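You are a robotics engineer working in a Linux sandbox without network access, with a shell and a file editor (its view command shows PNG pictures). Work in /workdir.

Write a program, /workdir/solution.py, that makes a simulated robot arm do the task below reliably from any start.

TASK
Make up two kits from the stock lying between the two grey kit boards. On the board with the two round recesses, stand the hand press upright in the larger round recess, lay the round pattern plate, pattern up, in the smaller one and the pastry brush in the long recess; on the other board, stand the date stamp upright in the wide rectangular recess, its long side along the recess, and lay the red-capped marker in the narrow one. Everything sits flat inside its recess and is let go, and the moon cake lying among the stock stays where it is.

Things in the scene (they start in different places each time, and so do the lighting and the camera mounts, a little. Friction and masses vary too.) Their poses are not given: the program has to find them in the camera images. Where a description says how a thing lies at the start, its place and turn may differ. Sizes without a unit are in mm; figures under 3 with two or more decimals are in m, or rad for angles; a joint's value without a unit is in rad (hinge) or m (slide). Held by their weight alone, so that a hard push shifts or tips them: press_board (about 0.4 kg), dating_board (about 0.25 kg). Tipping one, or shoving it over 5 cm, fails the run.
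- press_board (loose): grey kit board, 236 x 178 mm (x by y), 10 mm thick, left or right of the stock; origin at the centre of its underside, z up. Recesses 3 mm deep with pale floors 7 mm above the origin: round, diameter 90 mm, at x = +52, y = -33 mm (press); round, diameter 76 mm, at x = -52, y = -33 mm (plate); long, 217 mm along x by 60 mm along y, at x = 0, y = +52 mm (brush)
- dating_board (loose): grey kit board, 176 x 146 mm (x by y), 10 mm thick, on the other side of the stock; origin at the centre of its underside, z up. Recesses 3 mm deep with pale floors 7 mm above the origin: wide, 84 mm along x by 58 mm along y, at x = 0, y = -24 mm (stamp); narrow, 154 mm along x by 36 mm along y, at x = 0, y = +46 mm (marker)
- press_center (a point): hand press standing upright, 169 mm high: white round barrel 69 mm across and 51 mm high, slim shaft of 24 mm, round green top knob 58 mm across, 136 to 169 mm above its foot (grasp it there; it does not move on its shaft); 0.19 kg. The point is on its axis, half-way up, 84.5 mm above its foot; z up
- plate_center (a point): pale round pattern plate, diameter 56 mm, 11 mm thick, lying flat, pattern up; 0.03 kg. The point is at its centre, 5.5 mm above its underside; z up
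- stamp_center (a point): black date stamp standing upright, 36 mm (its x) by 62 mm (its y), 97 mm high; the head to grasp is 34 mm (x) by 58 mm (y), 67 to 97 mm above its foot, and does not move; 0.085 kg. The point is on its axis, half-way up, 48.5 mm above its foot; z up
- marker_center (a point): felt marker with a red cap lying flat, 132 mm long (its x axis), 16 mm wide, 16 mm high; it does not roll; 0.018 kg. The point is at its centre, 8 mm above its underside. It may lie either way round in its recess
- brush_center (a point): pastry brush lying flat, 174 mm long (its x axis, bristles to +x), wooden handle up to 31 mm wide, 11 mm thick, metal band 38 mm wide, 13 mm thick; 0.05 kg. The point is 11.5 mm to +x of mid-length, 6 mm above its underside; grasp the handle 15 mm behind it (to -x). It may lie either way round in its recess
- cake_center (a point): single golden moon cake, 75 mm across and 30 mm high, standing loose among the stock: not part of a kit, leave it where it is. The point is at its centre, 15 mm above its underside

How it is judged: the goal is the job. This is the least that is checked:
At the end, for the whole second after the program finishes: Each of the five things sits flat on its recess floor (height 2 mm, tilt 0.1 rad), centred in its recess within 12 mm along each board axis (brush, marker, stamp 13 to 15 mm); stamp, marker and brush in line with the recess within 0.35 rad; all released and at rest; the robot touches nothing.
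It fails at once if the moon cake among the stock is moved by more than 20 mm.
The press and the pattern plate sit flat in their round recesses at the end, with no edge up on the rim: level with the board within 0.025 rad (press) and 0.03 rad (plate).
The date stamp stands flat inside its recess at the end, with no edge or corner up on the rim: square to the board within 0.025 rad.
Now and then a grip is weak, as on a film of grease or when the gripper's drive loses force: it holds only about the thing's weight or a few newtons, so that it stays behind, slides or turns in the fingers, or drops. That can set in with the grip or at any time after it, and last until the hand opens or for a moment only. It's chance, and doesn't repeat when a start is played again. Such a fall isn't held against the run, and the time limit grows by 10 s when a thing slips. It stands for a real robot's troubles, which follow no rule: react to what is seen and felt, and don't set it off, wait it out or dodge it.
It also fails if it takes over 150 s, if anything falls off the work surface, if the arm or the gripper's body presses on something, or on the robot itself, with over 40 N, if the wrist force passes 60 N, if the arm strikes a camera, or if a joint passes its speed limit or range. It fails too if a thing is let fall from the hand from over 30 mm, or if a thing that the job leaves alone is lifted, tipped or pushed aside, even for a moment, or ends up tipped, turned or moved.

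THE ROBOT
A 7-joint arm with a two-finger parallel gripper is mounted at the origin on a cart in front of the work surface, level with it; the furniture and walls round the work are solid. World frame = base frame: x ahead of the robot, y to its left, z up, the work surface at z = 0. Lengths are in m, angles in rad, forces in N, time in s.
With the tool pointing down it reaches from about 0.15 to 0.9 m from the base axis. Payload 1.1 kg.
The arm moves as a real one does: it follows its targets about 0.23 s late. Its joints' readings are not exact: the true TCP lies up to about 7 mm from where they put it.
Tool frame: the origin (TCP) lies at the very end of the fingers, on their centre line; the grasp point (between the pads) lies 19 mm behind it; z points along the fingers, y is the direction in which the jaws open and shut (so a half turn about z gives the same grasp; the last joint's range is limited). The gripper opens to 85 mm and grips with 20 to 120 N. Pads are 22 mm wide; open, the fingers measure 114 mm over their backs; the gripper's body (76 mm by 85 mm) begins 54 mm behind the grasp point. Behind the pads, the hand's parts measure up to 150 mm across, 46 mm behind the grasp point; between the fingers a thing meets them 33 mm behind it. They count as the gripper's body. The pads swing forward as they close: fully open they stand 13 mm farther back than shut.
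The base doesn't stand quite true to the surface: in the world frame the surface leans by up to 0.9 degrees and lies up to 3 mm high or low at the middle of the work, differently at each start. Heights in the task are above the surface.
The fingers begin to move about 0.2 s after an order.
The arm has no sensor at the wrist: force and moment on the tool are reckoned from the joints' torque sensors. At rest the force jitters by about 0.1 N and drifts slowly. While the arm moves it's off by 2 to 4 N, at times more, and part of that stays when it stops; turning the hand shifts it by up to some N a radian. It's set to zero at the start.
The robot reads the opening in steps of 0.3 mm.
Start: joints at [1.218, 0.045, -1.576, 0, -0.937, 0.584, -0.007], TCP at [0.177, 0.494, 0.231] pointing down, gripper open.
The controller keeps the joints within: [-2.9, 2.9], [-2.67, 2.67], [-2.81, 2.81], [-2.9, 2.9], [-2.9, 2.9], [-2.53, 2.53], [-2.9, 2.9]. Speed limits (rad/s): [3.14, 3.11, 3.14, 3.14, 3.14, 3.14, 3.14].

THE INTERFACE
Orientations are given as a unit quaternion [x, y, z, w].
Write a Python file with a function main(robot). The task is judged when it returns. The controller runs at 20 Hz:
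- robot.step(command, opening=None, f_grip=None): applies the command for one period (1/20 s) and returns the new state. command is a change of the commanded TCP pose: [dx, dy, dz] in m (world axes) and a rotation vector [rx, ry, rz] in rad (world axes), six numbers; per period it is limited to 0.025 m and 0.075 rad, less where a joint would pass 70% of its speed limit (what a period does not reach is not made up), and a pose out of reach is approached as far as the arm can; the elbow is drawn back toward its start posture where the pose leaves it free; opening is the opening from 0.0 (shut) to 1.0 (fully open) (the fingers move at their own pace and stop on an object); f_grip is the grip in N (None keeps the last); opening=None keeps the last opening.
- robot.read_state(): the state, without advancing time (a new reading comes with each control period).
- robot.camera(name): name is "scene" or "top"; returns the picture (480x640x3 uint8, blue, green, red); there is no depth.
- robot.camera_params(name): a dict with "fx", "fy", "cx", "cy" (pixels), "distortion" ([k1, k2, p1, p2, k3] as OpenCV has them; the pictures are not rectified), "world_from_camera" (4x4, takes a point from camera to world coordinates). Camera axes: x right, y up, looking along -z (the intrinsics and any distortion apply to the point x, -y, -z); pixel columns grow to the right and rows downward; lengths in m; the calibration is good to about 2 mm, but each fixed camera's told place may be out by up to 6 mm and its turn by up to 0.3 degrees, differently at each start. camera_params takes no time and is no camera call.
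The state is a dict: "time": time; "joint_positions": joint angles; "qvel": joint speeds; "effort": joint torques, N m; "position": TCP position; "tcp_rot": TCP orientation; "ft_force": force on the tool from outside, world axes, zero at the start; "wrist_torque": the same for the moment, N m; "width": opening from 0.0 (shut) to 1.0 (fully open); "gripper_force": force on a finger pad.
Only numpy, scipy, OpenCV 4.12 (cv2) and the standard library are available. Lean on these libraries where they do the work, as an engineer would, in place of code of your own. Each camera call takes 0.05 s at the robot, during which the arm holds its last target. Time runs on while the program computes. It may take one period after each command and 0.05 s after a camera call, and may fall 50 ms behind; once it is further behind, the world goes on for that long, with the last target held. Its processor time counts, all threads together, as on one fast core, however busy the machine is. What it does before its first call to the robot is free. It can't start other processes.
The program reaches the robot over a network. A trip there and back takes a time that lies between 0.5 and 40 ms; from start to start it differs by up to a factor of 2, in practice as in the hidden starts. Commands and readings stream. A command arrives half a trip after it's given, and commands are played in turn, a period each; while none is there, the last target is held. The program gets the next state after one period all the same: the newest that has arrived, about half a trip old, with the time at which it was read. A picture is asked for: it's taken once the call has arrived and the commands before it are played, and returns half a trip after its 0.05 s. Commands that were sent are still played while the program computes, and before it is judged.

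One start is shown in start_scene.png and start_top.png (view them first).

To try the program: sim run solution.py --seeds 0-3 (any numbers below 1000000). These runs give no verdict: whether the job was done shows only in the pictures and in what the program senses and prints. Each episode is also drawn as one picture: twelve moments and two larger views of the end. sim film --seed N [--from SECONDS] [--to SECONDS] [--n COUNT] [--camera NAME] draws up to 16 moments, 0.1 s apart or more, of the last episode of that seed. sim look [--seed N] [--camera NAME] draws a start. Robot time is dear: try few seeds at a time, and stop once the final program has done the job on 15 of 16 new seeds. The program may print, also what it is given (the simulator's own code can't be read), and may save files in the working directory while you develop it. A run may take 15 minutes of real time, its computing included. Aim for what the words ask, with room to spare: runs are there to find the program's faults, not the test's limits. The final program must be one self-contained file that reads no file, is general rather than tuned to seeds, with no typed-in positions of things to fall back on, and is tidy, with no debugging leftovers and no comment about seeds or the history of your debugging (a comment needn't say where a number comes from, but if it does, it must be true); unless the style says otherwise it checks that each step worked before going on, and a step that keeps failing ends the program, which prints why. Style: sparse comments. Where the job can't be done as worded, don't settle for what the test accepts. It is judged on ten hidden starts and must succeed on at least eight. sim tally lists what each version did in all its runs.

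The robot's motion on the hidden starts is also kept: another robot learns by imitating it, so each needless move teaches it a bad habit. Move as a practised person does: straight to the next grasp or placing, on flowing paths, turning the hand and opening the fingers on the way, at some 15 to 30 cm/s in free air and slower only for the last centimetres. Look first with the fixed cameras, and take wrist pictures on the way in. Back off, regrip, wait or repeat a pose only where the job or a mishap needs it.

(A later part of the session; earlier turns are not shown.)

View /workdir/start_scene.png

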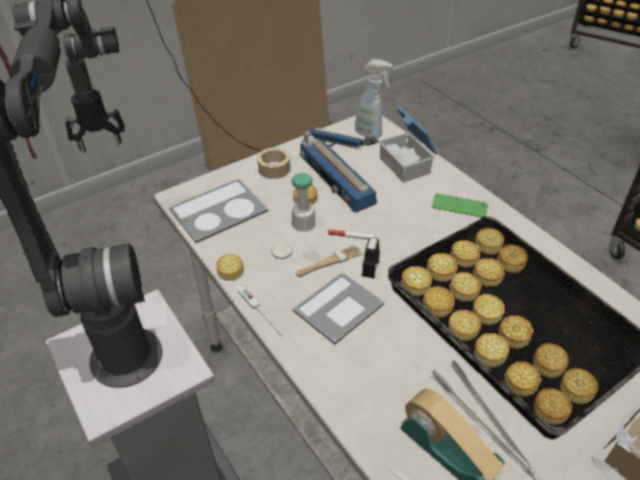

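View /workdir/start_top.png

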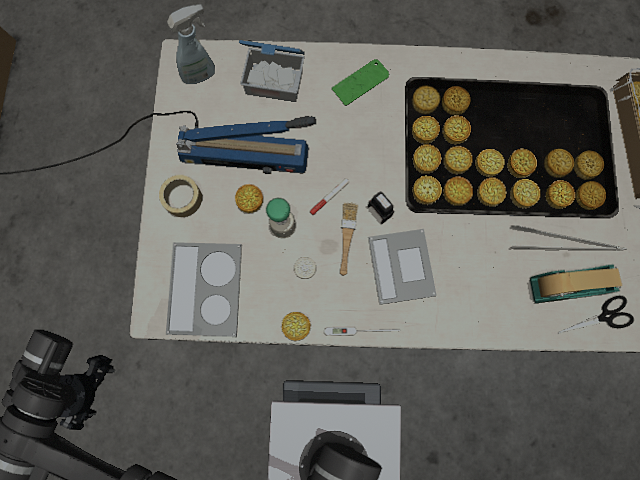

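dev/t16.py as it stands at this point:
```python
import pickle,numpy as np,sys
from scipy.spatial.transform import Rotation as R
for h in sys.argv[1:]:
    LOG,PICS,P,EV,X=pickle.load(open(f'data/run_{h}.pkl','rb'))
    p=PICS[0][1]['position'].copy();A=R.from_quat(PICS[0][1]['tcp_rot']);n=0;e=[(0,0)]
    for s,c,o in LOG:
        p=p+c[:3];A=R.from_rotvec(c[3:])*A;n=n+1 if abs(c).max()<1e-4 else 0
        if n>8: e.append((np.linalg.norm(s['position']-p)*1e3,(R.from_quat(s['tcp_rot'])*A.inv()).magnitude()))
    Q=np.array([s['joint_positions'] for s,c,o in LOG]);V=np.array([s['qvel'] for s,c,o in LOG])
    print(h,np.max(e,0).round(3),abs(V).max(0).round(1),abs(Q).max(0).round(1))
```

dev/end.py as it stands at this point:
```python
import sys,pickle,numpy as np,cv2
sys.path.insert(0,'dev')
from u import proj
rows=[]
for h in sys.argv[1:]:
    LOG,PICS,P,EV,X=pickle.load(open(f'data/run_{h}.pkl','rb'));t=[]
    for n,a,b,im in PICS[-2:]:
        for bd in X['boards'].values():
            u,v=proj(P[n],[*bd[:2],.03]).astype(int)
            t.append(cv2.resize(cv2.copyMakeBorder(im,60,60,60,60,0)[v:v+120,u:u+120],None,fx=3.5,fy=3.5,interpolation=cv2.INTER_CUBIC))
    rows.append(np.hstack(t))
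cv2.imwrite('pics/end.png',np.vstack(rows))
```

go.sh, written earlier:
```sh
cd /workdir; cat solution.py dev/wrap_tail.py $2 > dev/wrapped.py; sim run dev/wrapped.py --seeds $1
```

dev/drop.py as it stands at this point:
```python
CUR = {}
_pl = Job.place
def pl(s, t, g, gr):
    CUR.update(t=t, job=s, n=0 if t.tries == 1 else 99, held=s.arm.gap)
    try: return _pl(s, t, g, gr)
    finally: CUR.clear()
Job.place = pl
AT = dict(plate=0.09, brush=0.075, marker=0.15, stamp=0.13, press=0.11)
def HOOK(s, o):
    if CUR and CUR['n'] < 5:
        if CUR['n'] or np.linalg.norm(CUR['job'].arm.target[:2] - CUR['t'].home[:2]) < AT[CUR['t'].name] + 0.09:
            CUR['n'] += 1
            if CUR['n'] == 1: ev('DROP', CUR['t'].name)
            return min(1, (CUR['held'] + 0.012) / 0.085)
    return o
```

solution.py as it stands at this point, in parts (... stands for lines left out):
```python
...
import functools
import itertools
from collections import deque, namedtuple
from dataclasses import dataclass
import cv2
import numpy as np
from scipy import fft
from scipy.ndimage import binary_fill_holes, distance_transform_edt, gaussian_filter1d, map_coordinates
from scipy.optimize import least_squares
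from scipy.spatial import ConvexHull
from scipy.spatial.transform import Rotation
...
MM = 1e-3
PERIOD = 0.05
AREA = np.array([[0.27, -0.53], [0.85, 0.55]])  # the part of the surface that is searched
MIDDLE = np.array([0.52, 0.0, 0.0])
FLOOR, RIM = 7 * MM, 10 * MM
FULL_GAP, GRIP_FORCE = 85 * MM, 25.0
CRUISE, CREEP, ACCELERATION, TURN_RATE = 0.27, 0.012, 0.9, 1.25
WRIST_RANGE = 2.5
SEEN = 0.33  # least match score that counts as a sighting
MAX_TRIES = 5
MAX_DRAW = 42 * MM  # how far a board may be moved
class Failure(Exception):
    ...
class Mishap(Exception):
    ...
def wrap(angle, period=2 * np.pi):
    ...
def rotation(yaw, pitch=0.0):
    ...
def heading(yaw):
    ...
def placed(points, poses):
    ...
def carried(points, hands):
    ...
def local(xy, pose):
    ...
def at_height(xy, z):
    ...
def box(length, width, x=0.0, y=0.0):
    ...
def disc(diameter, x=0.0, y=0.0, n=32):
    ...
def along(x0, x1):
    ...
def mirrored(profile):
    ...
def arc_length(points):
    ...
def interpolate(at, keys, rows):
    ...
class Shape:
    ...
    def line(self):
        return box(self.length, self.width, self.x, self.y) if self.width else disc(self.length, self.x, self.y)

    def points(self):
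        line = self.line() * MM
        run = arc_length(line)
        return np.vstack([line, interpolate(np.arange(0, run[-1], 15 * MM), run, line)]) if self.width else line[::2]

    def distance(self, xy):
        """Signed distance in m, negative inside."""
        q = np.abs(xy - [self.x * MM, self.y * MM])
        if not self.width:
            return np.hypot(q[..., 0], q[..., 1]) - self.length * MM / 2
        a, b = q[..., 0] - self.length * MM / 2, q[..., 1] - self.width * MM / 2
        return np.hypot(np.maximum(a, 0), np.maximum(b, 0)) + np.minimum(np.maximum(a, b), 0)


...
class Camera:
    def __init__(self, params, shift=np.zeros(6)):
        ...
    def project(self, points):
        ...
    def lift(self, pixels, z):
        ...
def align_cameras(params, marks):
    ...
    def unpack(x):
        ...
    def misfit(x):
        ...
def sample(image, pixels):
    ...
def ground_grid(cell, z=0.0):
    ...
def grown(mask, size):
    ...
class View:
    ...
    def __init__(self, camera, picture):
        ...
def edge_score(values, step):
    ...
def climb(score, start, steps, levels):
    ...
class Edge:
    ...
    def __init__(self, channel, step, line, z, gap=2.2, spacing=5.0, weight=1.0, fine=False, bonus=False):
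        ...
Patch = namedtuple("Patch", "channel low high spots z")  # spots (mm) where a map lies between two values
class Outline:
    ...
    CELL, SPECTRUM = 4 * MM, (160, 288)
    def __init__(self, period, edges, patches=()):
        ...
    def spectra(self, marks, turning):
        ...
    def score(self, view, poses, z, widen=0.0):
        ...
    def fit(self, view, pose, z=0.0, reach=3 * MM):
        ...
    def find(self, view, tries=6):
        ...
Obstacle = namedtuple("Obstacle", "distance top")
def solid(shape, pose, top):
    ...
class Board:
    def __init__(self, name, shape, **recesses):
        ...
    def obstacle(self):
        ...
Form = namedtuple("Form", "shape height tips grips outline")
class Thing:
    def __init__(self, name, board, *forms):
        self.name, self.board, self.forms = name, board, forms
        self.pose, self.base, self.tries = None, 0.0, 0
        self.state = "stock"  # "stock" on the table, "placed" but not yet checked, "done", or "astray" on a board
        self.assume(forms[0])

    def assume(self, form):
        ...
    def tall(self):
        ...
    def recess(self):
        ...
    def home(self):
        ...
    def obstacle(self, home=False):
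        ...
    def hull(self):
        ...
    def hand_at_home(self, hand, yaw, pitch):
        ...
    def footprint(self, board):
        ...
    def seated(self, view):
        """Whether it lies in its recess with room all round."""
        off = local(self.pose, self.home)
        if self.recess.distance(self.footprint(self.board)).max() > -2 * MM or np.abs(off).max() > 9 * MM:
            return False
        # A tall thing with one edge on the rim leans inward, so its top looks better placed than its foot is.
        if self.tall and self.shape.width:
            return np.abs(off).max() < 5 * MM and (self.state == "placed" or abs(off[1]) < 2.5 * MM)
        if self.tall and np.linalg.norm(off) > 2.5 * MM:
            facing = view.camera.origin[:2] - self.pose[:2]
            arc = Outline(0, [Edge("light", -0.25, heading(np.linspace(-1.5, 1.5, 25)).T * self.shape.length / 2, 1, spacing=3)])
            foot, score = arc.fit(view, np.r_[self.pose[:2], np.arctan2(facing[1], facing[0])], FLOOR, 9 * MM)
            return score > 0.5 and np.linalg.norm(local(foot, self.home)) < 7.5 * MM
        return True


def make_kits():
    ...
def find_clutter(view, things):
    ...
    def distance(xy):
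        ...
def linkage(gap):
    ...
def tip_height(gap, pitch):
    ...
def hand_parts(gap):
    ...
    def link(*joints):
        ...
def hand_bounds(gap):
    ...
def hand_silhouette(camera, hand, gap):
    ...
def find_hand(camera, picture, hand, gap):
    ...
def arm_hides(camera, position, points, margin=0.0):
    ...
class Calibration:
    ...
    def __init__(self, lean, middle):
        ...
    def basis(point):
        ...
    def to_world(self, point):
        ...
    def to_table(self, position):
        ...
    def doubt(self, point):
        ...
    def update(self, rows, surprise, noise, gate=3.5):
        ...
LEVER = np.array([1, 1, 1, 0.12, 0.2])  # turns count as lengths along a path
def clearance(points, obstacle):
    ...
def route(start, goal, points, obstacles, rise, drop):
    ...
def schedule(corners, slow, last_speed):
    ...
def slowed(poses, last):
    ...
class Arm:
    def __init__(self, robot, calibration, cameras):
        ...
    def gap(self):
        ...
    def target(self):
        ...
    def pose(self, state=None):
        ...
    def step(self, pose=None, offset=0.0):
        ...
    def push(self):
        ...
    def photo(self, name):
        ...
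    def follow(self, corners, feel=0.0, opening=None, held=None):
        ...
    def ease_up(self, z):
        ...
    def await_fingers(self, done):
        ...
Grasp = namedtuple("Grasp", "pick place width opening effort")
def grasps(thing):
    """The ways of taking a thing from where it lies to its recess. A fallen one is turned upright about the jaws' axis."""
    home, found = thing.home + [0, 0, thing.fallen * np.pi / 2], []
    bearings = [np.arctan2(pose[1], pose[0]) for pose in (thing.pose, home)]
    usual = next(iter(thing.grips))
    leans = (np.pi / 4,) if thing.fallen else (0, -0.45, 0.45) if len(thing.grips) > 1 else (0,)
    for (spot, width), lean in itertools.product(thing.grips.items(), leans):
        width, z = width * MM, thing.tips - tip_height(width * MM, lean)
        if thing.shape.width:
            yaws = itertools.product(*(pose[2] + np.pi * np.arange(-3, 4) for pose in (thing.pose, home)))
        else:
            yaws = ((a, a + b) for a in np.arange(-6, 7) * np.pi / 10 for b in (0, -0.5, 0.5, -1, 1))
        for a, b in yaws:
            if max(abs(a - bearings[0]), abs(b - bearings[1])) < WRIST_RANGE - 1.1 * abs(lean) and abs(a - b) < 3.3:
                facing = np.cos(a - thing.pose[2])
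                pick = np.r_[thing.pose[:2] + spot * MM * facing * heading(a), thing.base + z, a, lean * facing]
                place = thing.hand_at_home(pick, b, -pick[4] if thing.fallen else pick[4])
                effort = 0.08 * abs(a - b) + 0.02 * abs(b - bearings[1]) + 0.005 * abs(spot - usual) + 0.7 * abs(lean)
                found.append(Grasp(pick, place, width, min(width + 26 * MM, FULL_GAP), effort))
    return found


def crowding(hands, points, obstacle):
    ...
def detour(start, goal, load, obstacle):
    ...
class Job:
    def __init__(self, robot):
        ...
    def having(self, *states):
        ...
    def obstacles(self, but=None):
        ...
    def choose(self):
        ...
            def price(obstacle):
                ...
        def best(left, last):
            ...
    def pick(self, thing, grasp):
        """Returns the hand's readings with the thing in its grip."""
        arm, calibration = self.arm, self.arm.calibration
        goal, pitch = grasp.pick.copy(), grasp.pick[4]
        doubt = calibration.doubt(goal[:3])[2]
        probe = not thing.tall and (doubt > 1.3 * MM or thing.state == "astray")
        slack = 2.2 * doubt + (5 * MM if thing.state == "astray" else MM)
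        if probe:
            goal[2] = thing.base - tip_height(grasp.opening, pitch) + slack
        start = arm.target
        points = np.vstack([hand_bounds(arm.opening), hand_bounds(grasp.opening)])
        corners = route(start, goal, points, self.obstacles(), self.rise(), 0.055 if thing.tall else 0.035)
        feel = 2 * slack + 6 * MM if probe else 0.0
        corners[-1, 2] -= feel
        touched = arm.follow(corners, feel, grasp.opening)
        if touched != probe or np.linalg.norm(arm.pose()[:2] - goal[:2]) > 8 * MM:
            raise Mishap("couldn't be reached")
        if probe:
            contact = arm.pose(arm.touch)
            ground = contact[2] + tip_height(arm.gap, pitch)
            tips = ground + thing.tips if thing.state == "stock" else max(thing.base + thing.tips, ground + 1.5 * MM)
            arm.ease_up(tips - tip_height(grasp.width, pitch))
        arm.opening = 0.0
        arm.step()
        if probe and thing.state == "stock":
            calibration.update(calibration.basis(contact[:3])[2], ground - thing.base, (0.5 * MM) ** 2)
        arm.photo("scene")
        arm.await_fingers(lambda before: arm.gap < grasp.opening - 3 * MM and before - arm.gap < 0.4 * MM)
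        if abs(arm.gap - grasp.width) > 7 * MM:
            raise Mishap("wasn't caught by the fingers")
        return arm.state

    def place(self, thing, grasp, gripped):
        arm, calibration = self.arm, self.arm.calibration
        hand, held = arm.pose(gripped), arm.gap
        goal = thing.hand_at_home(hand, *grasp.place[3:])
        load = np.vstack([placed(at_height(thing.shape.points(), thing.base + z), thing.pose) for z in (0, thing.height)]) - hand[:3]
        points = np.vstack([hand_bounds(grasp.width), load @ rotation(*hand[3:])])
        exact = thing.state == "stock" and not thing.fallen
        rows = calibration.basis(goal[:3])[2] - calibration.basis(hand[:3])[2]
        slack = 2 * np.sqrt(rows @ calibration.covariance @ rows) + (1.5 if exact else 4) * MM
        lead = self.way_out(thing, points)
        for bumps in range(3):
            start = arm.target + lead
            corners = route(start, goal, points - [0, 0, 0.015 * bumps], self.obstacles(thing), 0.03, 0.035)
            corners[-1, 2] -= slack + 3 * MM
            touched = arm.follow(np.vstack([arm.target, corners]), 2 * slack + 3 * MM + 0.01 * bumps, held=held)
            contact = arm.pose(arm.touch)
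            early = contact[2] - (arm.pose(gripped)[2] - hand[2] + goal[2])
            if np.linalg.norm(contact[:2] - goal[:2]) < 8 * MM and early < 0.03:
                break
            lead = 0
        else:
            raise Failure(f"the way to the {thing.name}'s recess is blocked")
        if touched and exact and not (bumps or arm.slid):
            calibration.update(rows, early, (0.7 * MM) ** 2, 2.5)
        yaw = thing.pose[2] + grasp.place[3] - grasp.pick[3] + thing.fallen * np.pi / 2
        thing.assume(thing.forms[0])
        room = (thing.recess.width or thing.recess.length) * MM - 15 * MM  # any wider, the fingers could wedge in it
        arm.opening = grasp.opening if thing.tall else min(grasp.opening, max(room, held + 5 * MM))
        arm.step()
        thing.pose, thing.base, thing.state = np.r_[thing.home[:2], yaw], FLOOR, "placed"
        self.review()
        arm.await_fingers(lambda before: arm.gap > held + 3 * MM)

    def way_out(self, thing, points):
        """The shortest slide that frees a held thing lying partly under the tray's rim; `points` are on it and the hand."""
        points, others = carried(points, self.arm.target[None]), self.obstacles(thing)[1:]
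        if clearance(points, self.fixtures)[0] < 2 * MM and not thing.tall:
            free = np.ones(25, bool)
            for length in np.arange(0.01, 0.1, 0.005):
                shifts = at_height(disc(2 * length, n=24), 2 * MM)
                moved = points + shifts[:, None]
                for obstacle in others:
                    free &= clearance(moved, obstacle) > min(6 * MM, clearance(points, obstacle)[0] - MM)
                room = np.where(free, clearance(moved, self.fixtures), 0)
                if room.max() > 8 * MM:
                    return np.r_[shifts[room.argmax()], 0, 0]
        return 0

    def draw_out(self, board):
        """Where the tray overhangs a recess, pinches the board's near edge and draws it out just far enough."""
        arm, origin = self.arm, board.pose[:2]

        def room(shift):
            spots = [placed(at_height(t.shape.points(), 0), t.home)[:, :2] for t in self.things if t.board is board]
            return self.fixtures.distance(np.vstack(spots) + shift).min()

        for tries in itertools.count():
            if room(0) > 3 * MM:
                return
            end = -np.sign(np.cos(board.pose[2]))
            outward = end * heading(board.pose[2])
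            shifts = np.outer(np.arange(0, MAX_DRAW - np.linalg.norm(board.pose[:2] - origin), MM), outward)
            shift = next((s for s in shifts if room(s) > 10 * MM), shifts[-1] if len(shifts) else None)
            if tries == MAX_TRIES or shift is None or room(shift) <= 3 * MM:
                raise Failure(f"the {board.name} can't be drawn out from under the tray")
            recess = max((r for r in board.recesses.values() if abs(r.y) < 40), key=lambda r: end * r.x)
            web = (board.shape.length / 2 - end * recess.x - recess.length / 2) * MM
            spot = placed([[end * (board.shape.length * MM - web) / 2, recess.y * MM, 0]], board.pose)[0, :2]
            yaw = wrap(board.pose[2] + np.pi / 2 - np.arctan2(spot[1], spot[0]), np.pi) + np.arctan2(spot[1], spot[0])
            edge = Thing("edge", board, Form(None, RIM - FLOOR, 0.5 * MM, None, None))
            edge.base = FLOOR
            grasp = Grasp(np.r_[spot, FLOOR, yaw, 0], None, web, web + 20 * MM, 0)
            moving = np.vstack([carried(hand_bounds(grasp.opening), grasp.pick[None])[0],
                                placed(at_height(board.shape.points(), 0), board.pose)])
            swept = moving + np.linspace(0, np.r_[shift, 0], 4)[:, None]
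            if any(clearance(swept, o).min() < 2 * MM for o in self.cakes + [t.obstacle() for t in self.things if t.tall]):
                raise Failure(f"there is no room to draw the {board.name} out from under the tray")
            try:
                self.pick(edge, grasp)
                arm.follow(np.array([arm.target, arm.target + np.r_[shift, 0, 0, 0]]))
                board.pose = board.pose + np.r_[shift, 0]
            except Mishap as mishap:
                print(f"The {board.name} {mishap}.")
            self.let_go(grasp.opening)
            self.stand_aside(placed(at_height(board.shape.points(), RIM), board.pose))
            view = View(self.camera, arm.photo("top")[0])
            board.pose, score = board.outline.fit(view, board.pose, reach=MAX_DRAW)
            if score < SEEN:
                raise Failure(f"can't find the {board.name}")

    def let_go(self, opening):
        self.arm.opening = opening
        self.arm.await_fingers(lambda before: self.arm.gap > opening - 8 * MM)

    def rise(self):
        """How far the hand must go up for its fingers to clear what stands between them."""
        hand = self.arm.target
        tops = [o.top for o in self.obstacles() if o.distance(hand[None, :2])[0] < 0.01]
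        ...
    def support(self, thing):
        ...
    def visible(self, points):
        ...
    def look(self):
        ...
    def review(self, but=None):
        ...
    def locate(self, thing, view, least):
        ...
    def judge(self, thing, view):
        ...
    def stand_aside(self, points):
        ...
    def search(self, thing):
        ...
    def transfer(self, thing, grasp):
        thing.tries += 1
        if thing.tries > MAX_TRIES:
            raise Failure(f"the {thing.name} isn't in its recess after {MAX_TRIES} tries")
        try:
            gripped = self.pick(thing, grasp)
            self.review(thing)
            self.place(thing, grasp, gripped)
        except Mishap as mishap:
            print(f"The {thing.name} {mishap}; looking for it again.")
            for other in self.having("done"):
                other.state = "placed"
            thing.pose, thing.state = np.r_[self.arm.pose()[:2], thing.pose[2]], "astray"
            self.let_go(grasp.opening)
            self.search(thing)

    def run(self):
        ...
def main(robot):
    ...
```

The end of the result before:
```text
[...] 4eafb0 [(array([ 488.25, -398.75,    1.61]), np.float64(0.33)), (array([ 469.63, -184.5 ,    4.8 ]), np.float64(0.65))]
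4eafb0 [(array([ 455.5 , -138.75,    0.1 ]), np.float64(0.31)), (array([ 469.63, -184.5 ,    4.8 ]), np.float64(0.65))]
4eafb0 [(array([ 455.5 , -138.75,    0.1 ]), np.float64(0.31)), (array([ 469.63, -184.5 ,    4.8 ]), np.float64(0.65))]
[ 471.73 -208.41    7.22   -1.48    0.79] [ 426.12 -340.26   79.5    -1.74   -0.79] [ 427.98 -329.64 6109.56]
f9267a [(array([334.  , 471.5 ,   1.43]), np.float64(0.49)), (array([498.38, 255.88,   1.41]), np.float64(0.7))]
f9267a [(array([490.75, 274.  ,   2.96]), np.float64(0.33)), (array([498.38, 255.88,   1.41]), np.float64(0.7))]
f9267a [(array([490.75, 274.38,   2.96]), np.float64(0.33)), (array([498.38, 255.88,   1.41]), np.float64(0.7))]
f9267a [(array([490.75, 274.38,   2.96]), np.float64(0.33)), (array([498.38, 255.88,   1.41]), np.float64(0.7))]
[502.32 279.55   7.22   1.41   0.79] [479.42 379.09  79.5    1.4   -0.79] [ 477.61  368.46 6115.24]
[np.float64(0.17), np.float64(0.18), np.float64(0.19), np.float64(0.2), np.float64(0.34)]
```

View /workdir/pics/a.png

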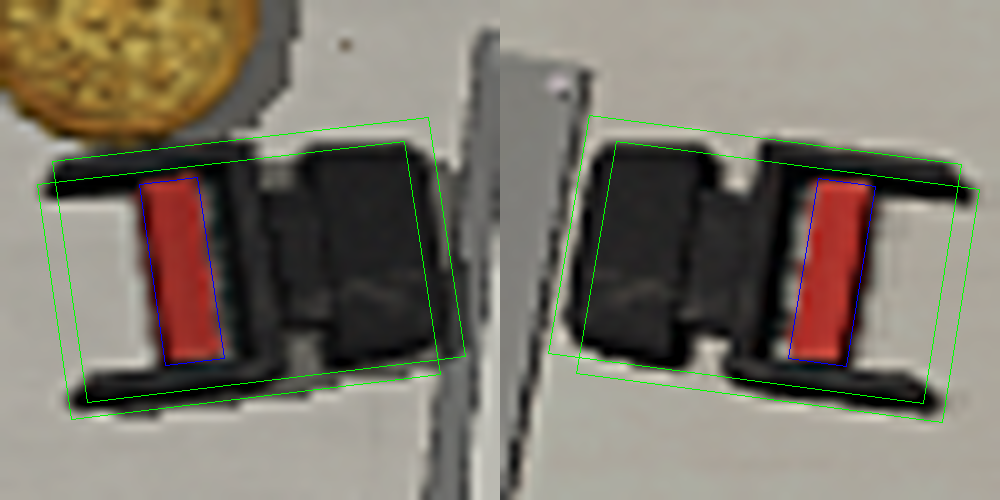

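```bash
cd /workdir && export OMP_NUM_THREADS=1 OPENBLAS_NUM_THREADS=1; sed -i 's/ - 1.1 \* abs(lean) and abs(a - b) < 3.3:/ - 1.1 * abs(lean):/' solution.py; sed "s/n=0 if t.tries == 1 else 99/n=0 if t.tries == 1 and t.name == 'stamp' else 99/" dev/drop.py > dev/drop2.py; bash dev/go.sh 2,5 dev/drop2.py;  for h in 4eafb0 f9267a; do grep -v -E "hand|cal|way_out 0" data/run_$h.txt | grep -A22 DROP; done; python3 dev/t16.py 4eafb0 f9267a; python3 dev/end.py 4eafb0 f9267a
```

View /workdir/pics/end.png

```text
seed 2: ran (52.77 s, 1.3 s of it while the program computed)
  peaks (forces smoothed over 0.04 s; joint_speed as a share of its limit): {'wrist_N': 31.34, 'joint_speed': 0.61}
  printed:
    The stamp slipped out of the fingers; looking for it again.
    Both kits are made up. Seen off centre, in mm: marker 1.4, brush 3.0, plate 2.0, stamp 3.6, press 3.7.
    log 4eafb0
seed 5: ran (53.06 s, 1.52 s of it while the program computed)
  peaks (forces smoothed over 0.04 s; joint_speed as a share of its limit): {'wrist_N': 15.98, 'joint_speed': 0.4}
  printed:
    The plate slipped out of the fingers; looking for it again.
    The stamp slipped out of the fingers; looking for it again.
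    Both kits are made up. Seen off centre, in mm: marker 2.3, brush 2.2, plate 0.5, stamp 4.8, press 2.4.
    log f9267a
seed 2 drawn, picture: /workdir/pics/film_39_2.png
seed 5 drawn, picture: /workdir/pics/film_39_5.png
2 run
32.50 DROP stamp
34.25 follow (False, '')
34.25 stand_aside [ 0.46 -0.29  0.12 -0.06  0.  ]
35.48 follow (False, '')
35.48 stand_aside [ 0.47 -0.41  0.12 -0.06  0.  ]
35.48 judge stamp astray [  5.81 126.17] -0.601
35.48 judge marker astray [ 0.36 -6.41] -0.066
35.48 judge brush done [2.9  0.87] 0.015
35.48 judge plate done [ 1.97 -0.43] 0.167
35.48 judge press done [1.72 3.33] 0.167
35.48 choose stamp [ 0.47 -0.22  0.01 -0.77  0.79] [ 0.43 -0.34  0.08 -1.74 -0.79]
38.39 follow (True, '')
39.25 pick gap 57.7 f 27 off [ -1.91  -5.67  17.46 -16.46   9.09]
42.96 follow (True, '')
43.22 choose marker [ 0.41 -0.26  0.02 -0.24 -0.45] [ 0.41 -0.26  0.02 -0.17 -0.45]
47.37 follow (True, '')
48.08 pick gap 14.3 f 26 off [-0.66 -0.14 -0.05 -2.34  1.24]
49.53 follow (True, '')
51.29 follow (False, '')
51.29 stand_aside [ 0.27 -0.32  0.09 -0.17  0.  ]
51.29 judge marker done [ 0.93 -0.98] 0.000
51.29 judge stamp done [3.13 1.69] -0.089
30.83 DROP stamp
32.95 follow (False, '')
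32.95 stand_aside [ 0.47  0.35  0.1  -0.24  0.  ]
34.21 follow (False, '')
34.21 stand_aside [ 0.43  0.44  0.1  -0.24  0.  ]
34.21 judge stamp stock [  46.26 -102.27] -1.505
34.21 judge brush done [ 1.97 -0.95] 0.010
34.21 judge plate done [-0.34 -0.41] -0.910
34.21 choose stamp [0.51 0.28 0.01 1.45 0.79] [ 0.48  0.38  0.08  1.39 -0.79]
38.08 follow (False, '')
38.55 pick gap 57.3 f 30 off [ 0.58  0.17  0.82 -0.35 -0.67]
42.07 follow (True, '')
42.33 choose press [0.65 0.17 0.13 1.26 0.  ] [ 0.55 -0.33  0.14  1.26  0.  ]
44.62 follow (False, '')
45.14 pick gap 55.0 f 25 off [ 0.43  0.11  1.03  0.04 -1.05]
45.14 judge marker done [-0.05  2.28] 0.015
45.14 judge stamp done [-3.64  3.13] 0.018
48.66 follow (True, '')
51.58 follow (False, '')
51.58 stand_aside [ 0.4  -0.42  0.2   1.26  0.  ]
51.58 judge press done [-2.17 -0.95] 0.090
4eafb0 [3.093 0.005] [0.7 0.6 0.6 1.1 0.3 0.6 1.9] [1.2 0.9 2.3 0.9 1.  1.1 2.1]
f9267a [2.417 0.004] [0.6 0.6 0.8 1.3 0.2 0.6 1.2] [1.2 0.9 2.  1.  0.9 1.  2.1]
```

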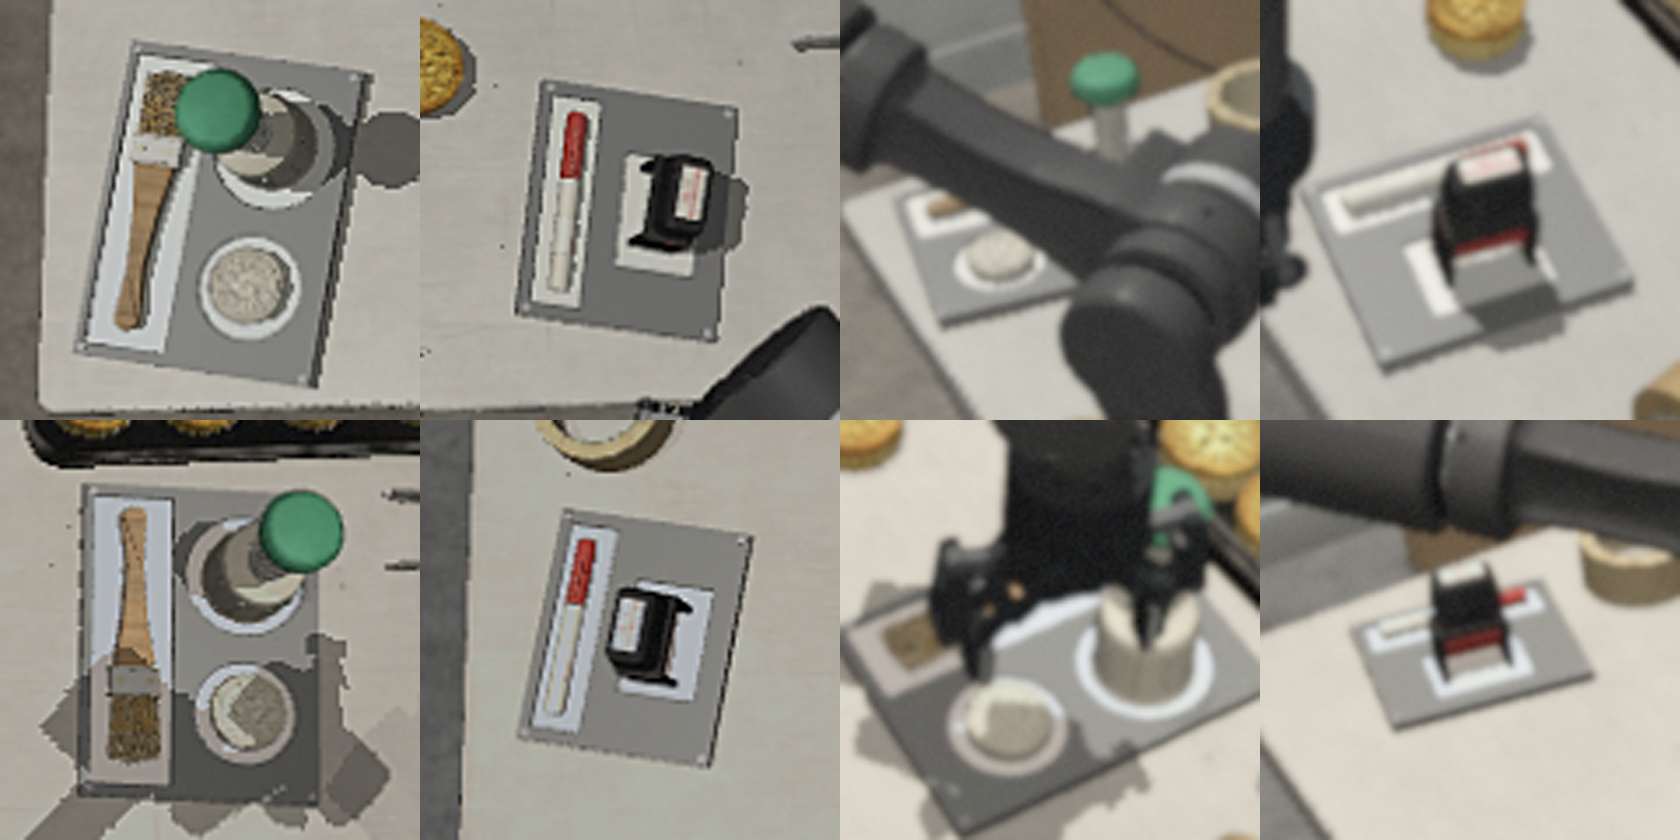

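```bash
cd /workdir && export OMP_NUM_THREADS=1 OPENBLAS_NUM_THREADS=1; python3 - <<'E'
s=open('solution.py').read()
def rep(a,b):
    global s
    assert s.count(a)==1,(s.count(a),a)
    s=s.replace(a,b)
def between(a,b): return s[s.index(a):s.index(b,s.index(a))]
rep('(5 * MM if thing.state == "astray" else MM)','(max(5 * MM, thing.height / 3) if thing.state == "astray" else MM)')
rep('(self.state == "placed" or abs(off[1]) < 2.5 * MM)','(self.sure or abs(off[1]) < 2.5 * MM)')
rep("        self.assume(forms[0])\n","        self.sure = False  # whether it was last set down without incident\n        self.assume(forms[0])\n")
rep("        if touched and exact and not (bumps or arm.slid):\n","        thing.sure = not (bumps or arm.slid or thing.fallen)\n        if touched and exact and thing.sure:\n")
rep('''            thing.pose, thing.state = np.r_[self.arm.pose()[:2], thing.pose[2]], "astray"''','''            thing.pose, thing.state, thing.sure = np.r_[self.arm.pose()[:2], thing.pose[2]], "astray", False''')
rep(between("    def draw_out(","    def let_go("),'''    def draw_out(self, board):
        """Where the tray overhangs a recess, draws the board toward the robot just far enough."""
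        origin = board.pose[:2]
        for tries in itertools.count():
            homes = np.vstack([thing.base_line(thing.home) for thing in self.things if thing.board is board])
            end = -np.sign(np.cos(board.pose[2]))
            spare = MAX_DRAW - np.linalg.norm(board.pose[:2] - origin)
            shifts = at_height(np.outer(np.arange(0, max(spare, MM), MM), end * heading(board.pose[2])), 0)
            room = clearance(homes + shifts[:, None], self.fixtures)
            if room[0] > 3 * MM:
                return
            if tries == MAX_TRIES or room.max() <= 3 * MM:
                raise Failure(f"the {board.name} can't be drawn out from under the tray")
            self.pull(board, end, shifts[np.argmax(room >= min(room.max(), 10 * MM))])
            self.stand_aside(placed(at_height(board.shape.points(), RIM), board.pose))
            view = View(self.camera, self.arm.photo("top")[0])
            board.pose, score = board.outline.fit(view, board.pose, reach=MAX_DRAW)
            if score < SEEN:
                raise Failure(f"can't find the {board.name}")

    def pull(self, board, end, shift):
        """Pinches the strip between one end of the board and the nearest recess, and slides the board."""
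        arm = self.arm
        recess = max((r for r in board.recesses.values() if abs(r.y) < board.shape.width / 4), key=lambda r: end * r.x)
        width = (board.shape.length / 2 - end * recess.x - recess.length / 2) * MM
        spot = placed([[end * (board.shape.length * MM - width) / 2, recess.y * MM, FLOOR]], board.pose)[0]
        bearing = np.arctan2(spot[1], spot[0])
        hand = np.r_[spot, bearing + wrap(board.pose[2] + np.pi / 2 - bearing, np.pi), 0]
        grasp = Grasp(hand, None, width, width + 20 * MM, 0)
        strip = Thing("strip", board, Form(None, RIM - FLOOR, 0.5 * MM, None, None))
        strip.base = FLOOR
        moving = np.vstack([carried(hand_bounds(grasp.opening), hand[None])[0],
                            placed(at_height(board.shape.points(), 0), board.pose)])
        for obstacle in self.cakes + [thing.obstacle() for thing in self.things if thing.tall]:
            if clearance(moving + np.linspace(0, shift, 4)[:, None], obstacle).min() < 2 * MM:
                raise Failure(f"there is no room to draw the {board.name} out from under the tray")
        try:
            self.pick(strip, grasp)
            arm.follow(np.array([arm.target, arm.target + np.r_[shift, 0, 0]]))
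            board.pose = board.pose + shift
        except Mishap as mishap:
            print(f"The {board.name} {mishap}.")
        self.let_go(grasp.opening)

''')
s=s.replace("thing.base_line(thing.home)","thing.shape.at(thing.home, 0)")
rep('''    def distance(self, xy):
        """Signed''','''    def at(self, pose, z):
        """Points round its edge when it lies in this pose at height z."""
        return placed(at_height(self.points(), z), pose)

    def distance(self, xy):
        """Signed''')
import re
s,n=re.subn(r"placed\(at_height\((\w+\.shape)\.points\(\), ([^()]+)\), ([\w.]+)\)",r"\1.at(\3, \2)",s);print(n)
rep('"""The shortest slide that frees a held thing lying partly under the tray\'s rim; `points` are on it and the hand."""','"""The shortest slide that frees a held thing lying partly under the tray. `points` cover it and the hand."""')
open('solution.py','w').write(s)
E
awk 'length>125{print FILENAME":"FNR": "length": "$0}' solution.py; python3 -m pyflakes solution.py 2>&1 | head; wc -l solution.py; sed -n '/^class Job/,$p' solution.py | sed -n '/def pick/,/def way_out/p'
```

```text
6
solution.py:275: 128:         self.patch_spectra = [self.spectra([(at_height(p.spots * MM, 0), 0.4 * self.total / len(p.spots))], 0) for p in patches]
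solution.py:402: 129:             arc = Outline(0, [Edge("light", -0.25, heading(np.linspace(-1.5, 1.5, 25)).T * self.shape.length / 2, 1, spacing=3)])
solution.py:454: 128:         own = cv2.fillConvexPoly(np.zeros(mask.shape, np.uint8), cv2.convexHull(np.int32(view.camera.project(thing.hull()))), 1)
solution.py:499: 133:         return np.vstack([np.c_[np.full(9, x), disc(2 * radius, *at, n=8)] for at, radius, depth in joints for x in (-depth, depth)])
solution.py:620: 128:     margins = [np.clip(0.75 * clearance(carried(points, np.array([start, goal])), o).min(), 4 * MM, 25 * MM) for o in obstacles]
solution.py:829: 129:         prices[near] = 0.25 * np.exp((10 * MM - np.maximum(clearance(carried(points, hands[near]), obstacle), -0.01)) / (4 * MM))
solution.py:887: 126:                 prices[thing] += sum(crowding(hands[:len(options[thing])], points, board.obstacle()) for board in self.boards)
solution.py:1100: 134:         free = all(body.obstacle().distance(thing.hull()[:, :2]).min() > 0 for body in self.boards + self.things if body is not thing)
1166 solution.py
    def pick(self, thing, grasp):
        """Returns the hand's readings with the thing in its grip."""
        arm, calibration = self.arm, self.arm.calibration
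        goal, pitch = grasp.pick.copy(), grasp.pick[4]
        doubt = calibration.doubt(goal[:3])[2]
        probe = not thing.tall and (doubt > 1.3 * MM or thing.state == "astray")
        slack = 2.2 * doubt + (max(5 * MM, thing.height / 3) if thing.state == "astray" else MM)
        if probe:
            goal[2] = thing.base - tip_height(grasp.opening, pitch) + slack
        start = arm.target
        points = np.vstack([hand_bounds(arm.opening), hand_bounds(grasp.opening)])
        corners = route(start, goal, points, self.obstacles(), self.rise(), 0.055 if thing.tall else 0.035)
        feel = 2 * slack + 6 * MM if probe else 0.0
        corners[-1, 2] -= feel
        touched = arm.follow(corners, feel, grasp.opening)
        if touched != probe or np.linalg.norm(arm.pose()[:2] - goal[:2]) > 8 * MM:
            raise Mishap("couldn't be reached")
        if probe:
            contact = arm.pose(arm.touch)
            ground = contact[2] + tip_height(arm.gap, pitch)
            tips = ground + thing.tips if thing.state == "stock" else max(thing.base + thing.tips, ground + 1.5 * MM)
            arm.ease_up(tips - tip_height(grasp.width, pitch))
        arm.opening = 0.0
        arm.step()
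        if probe and thing.state == "stock":
            calibration.update(calibration.basis(contact[:3])[2], ground - thing.base, (0.5 * MM) ** 2)
        arm.photo("scene")
        arm.await_fingers(lambda before: arm.gap < grasp.opening - 3 * MM and before - arm.gap < 0.4 * MM)
        if abs(arm.gap - grasp.width) > 7 * MM:
            raise Mishap("wasn't caught by the fingers")
        return arm.state

    def place(self, thing, grasp, gripped):
        arm, calibration = self.arm, self.arm.calibration
        hand, held = arm.pose(gripped), arm.gap
        goal = thing.hand_at_home(hand, *grasp.place[3:])
        load = np.vstack([thing.shape.at(thing.pose, thing.base + z) for z in (0, thing.height)]) - hand[:3]
        points = np.vstack([hand_bounds(grasp.width), load @ rotation(*hand[3:])])
        exact = thing.state == "stock" and not thing.fallen
        rows = calibration.basis(goal[:3])[2] - calibration.basis(hand[:3])[2]
        slack = 2 * np.sqrt(rows @ calibration.covariance @ rows) + (1.5 if exact else 4) * MM
        lead = self.way_out(thing, points)
        for bumps in range(3):
            start = arm.target + lead
            corners = route(start, goal, points - [0, 0, 0.015 * bumps], self.obstacles(thing), 0.03, 0.035)
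            corners[-1, 2] -= slack + 3 * MM
            touched = arm.follow(np.vstack([arm.target, corners]), 2 * slack + 3 * MM + 0.01 * bumps, held=held)
            contact = arm.pose(arm.touch)
            early = contact[2] - (arm.pose(gripped)[2] - hand[2] + goal[2])
            if np.linalg.norm(contact[:2] - goal[:2]) < 8 * MM and early < 0.03:
                break
            lead = 0
        else:
            raise Failure(f"the way to the {thing.name}'s recess is blocked")
        thing.sure = not (bumps or arm.slid or thing.fallen)
        if touched and exact and thing.sure:
            calibration.update(rows, early, (0.7 * MM) ** 2, 2.5)
        yaw = thing.pose[2] + grasp.place[3] - grasp.pick[3] + thing.fallen * np.pi / 2
        thing.assume(thing.forms[0])
        room = (thing.recess.width or thing.recess.length) * MM - 15 * MM  # any wider, the fingers could wedge in it
        arm.opening = grasp.opening if thing.tall else min(grasp.opening, max(room, held + 5 * MM))
        arm.step()
        thing.pose, thing.base, thing.state = np.r_[thing.home[:2], yaw], FLOOR, "placed"
        self.review()
        arm.await_fingers(lambda before: arm.gap > held + 3 * MM)

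    def way_out(self, thing, points):
```

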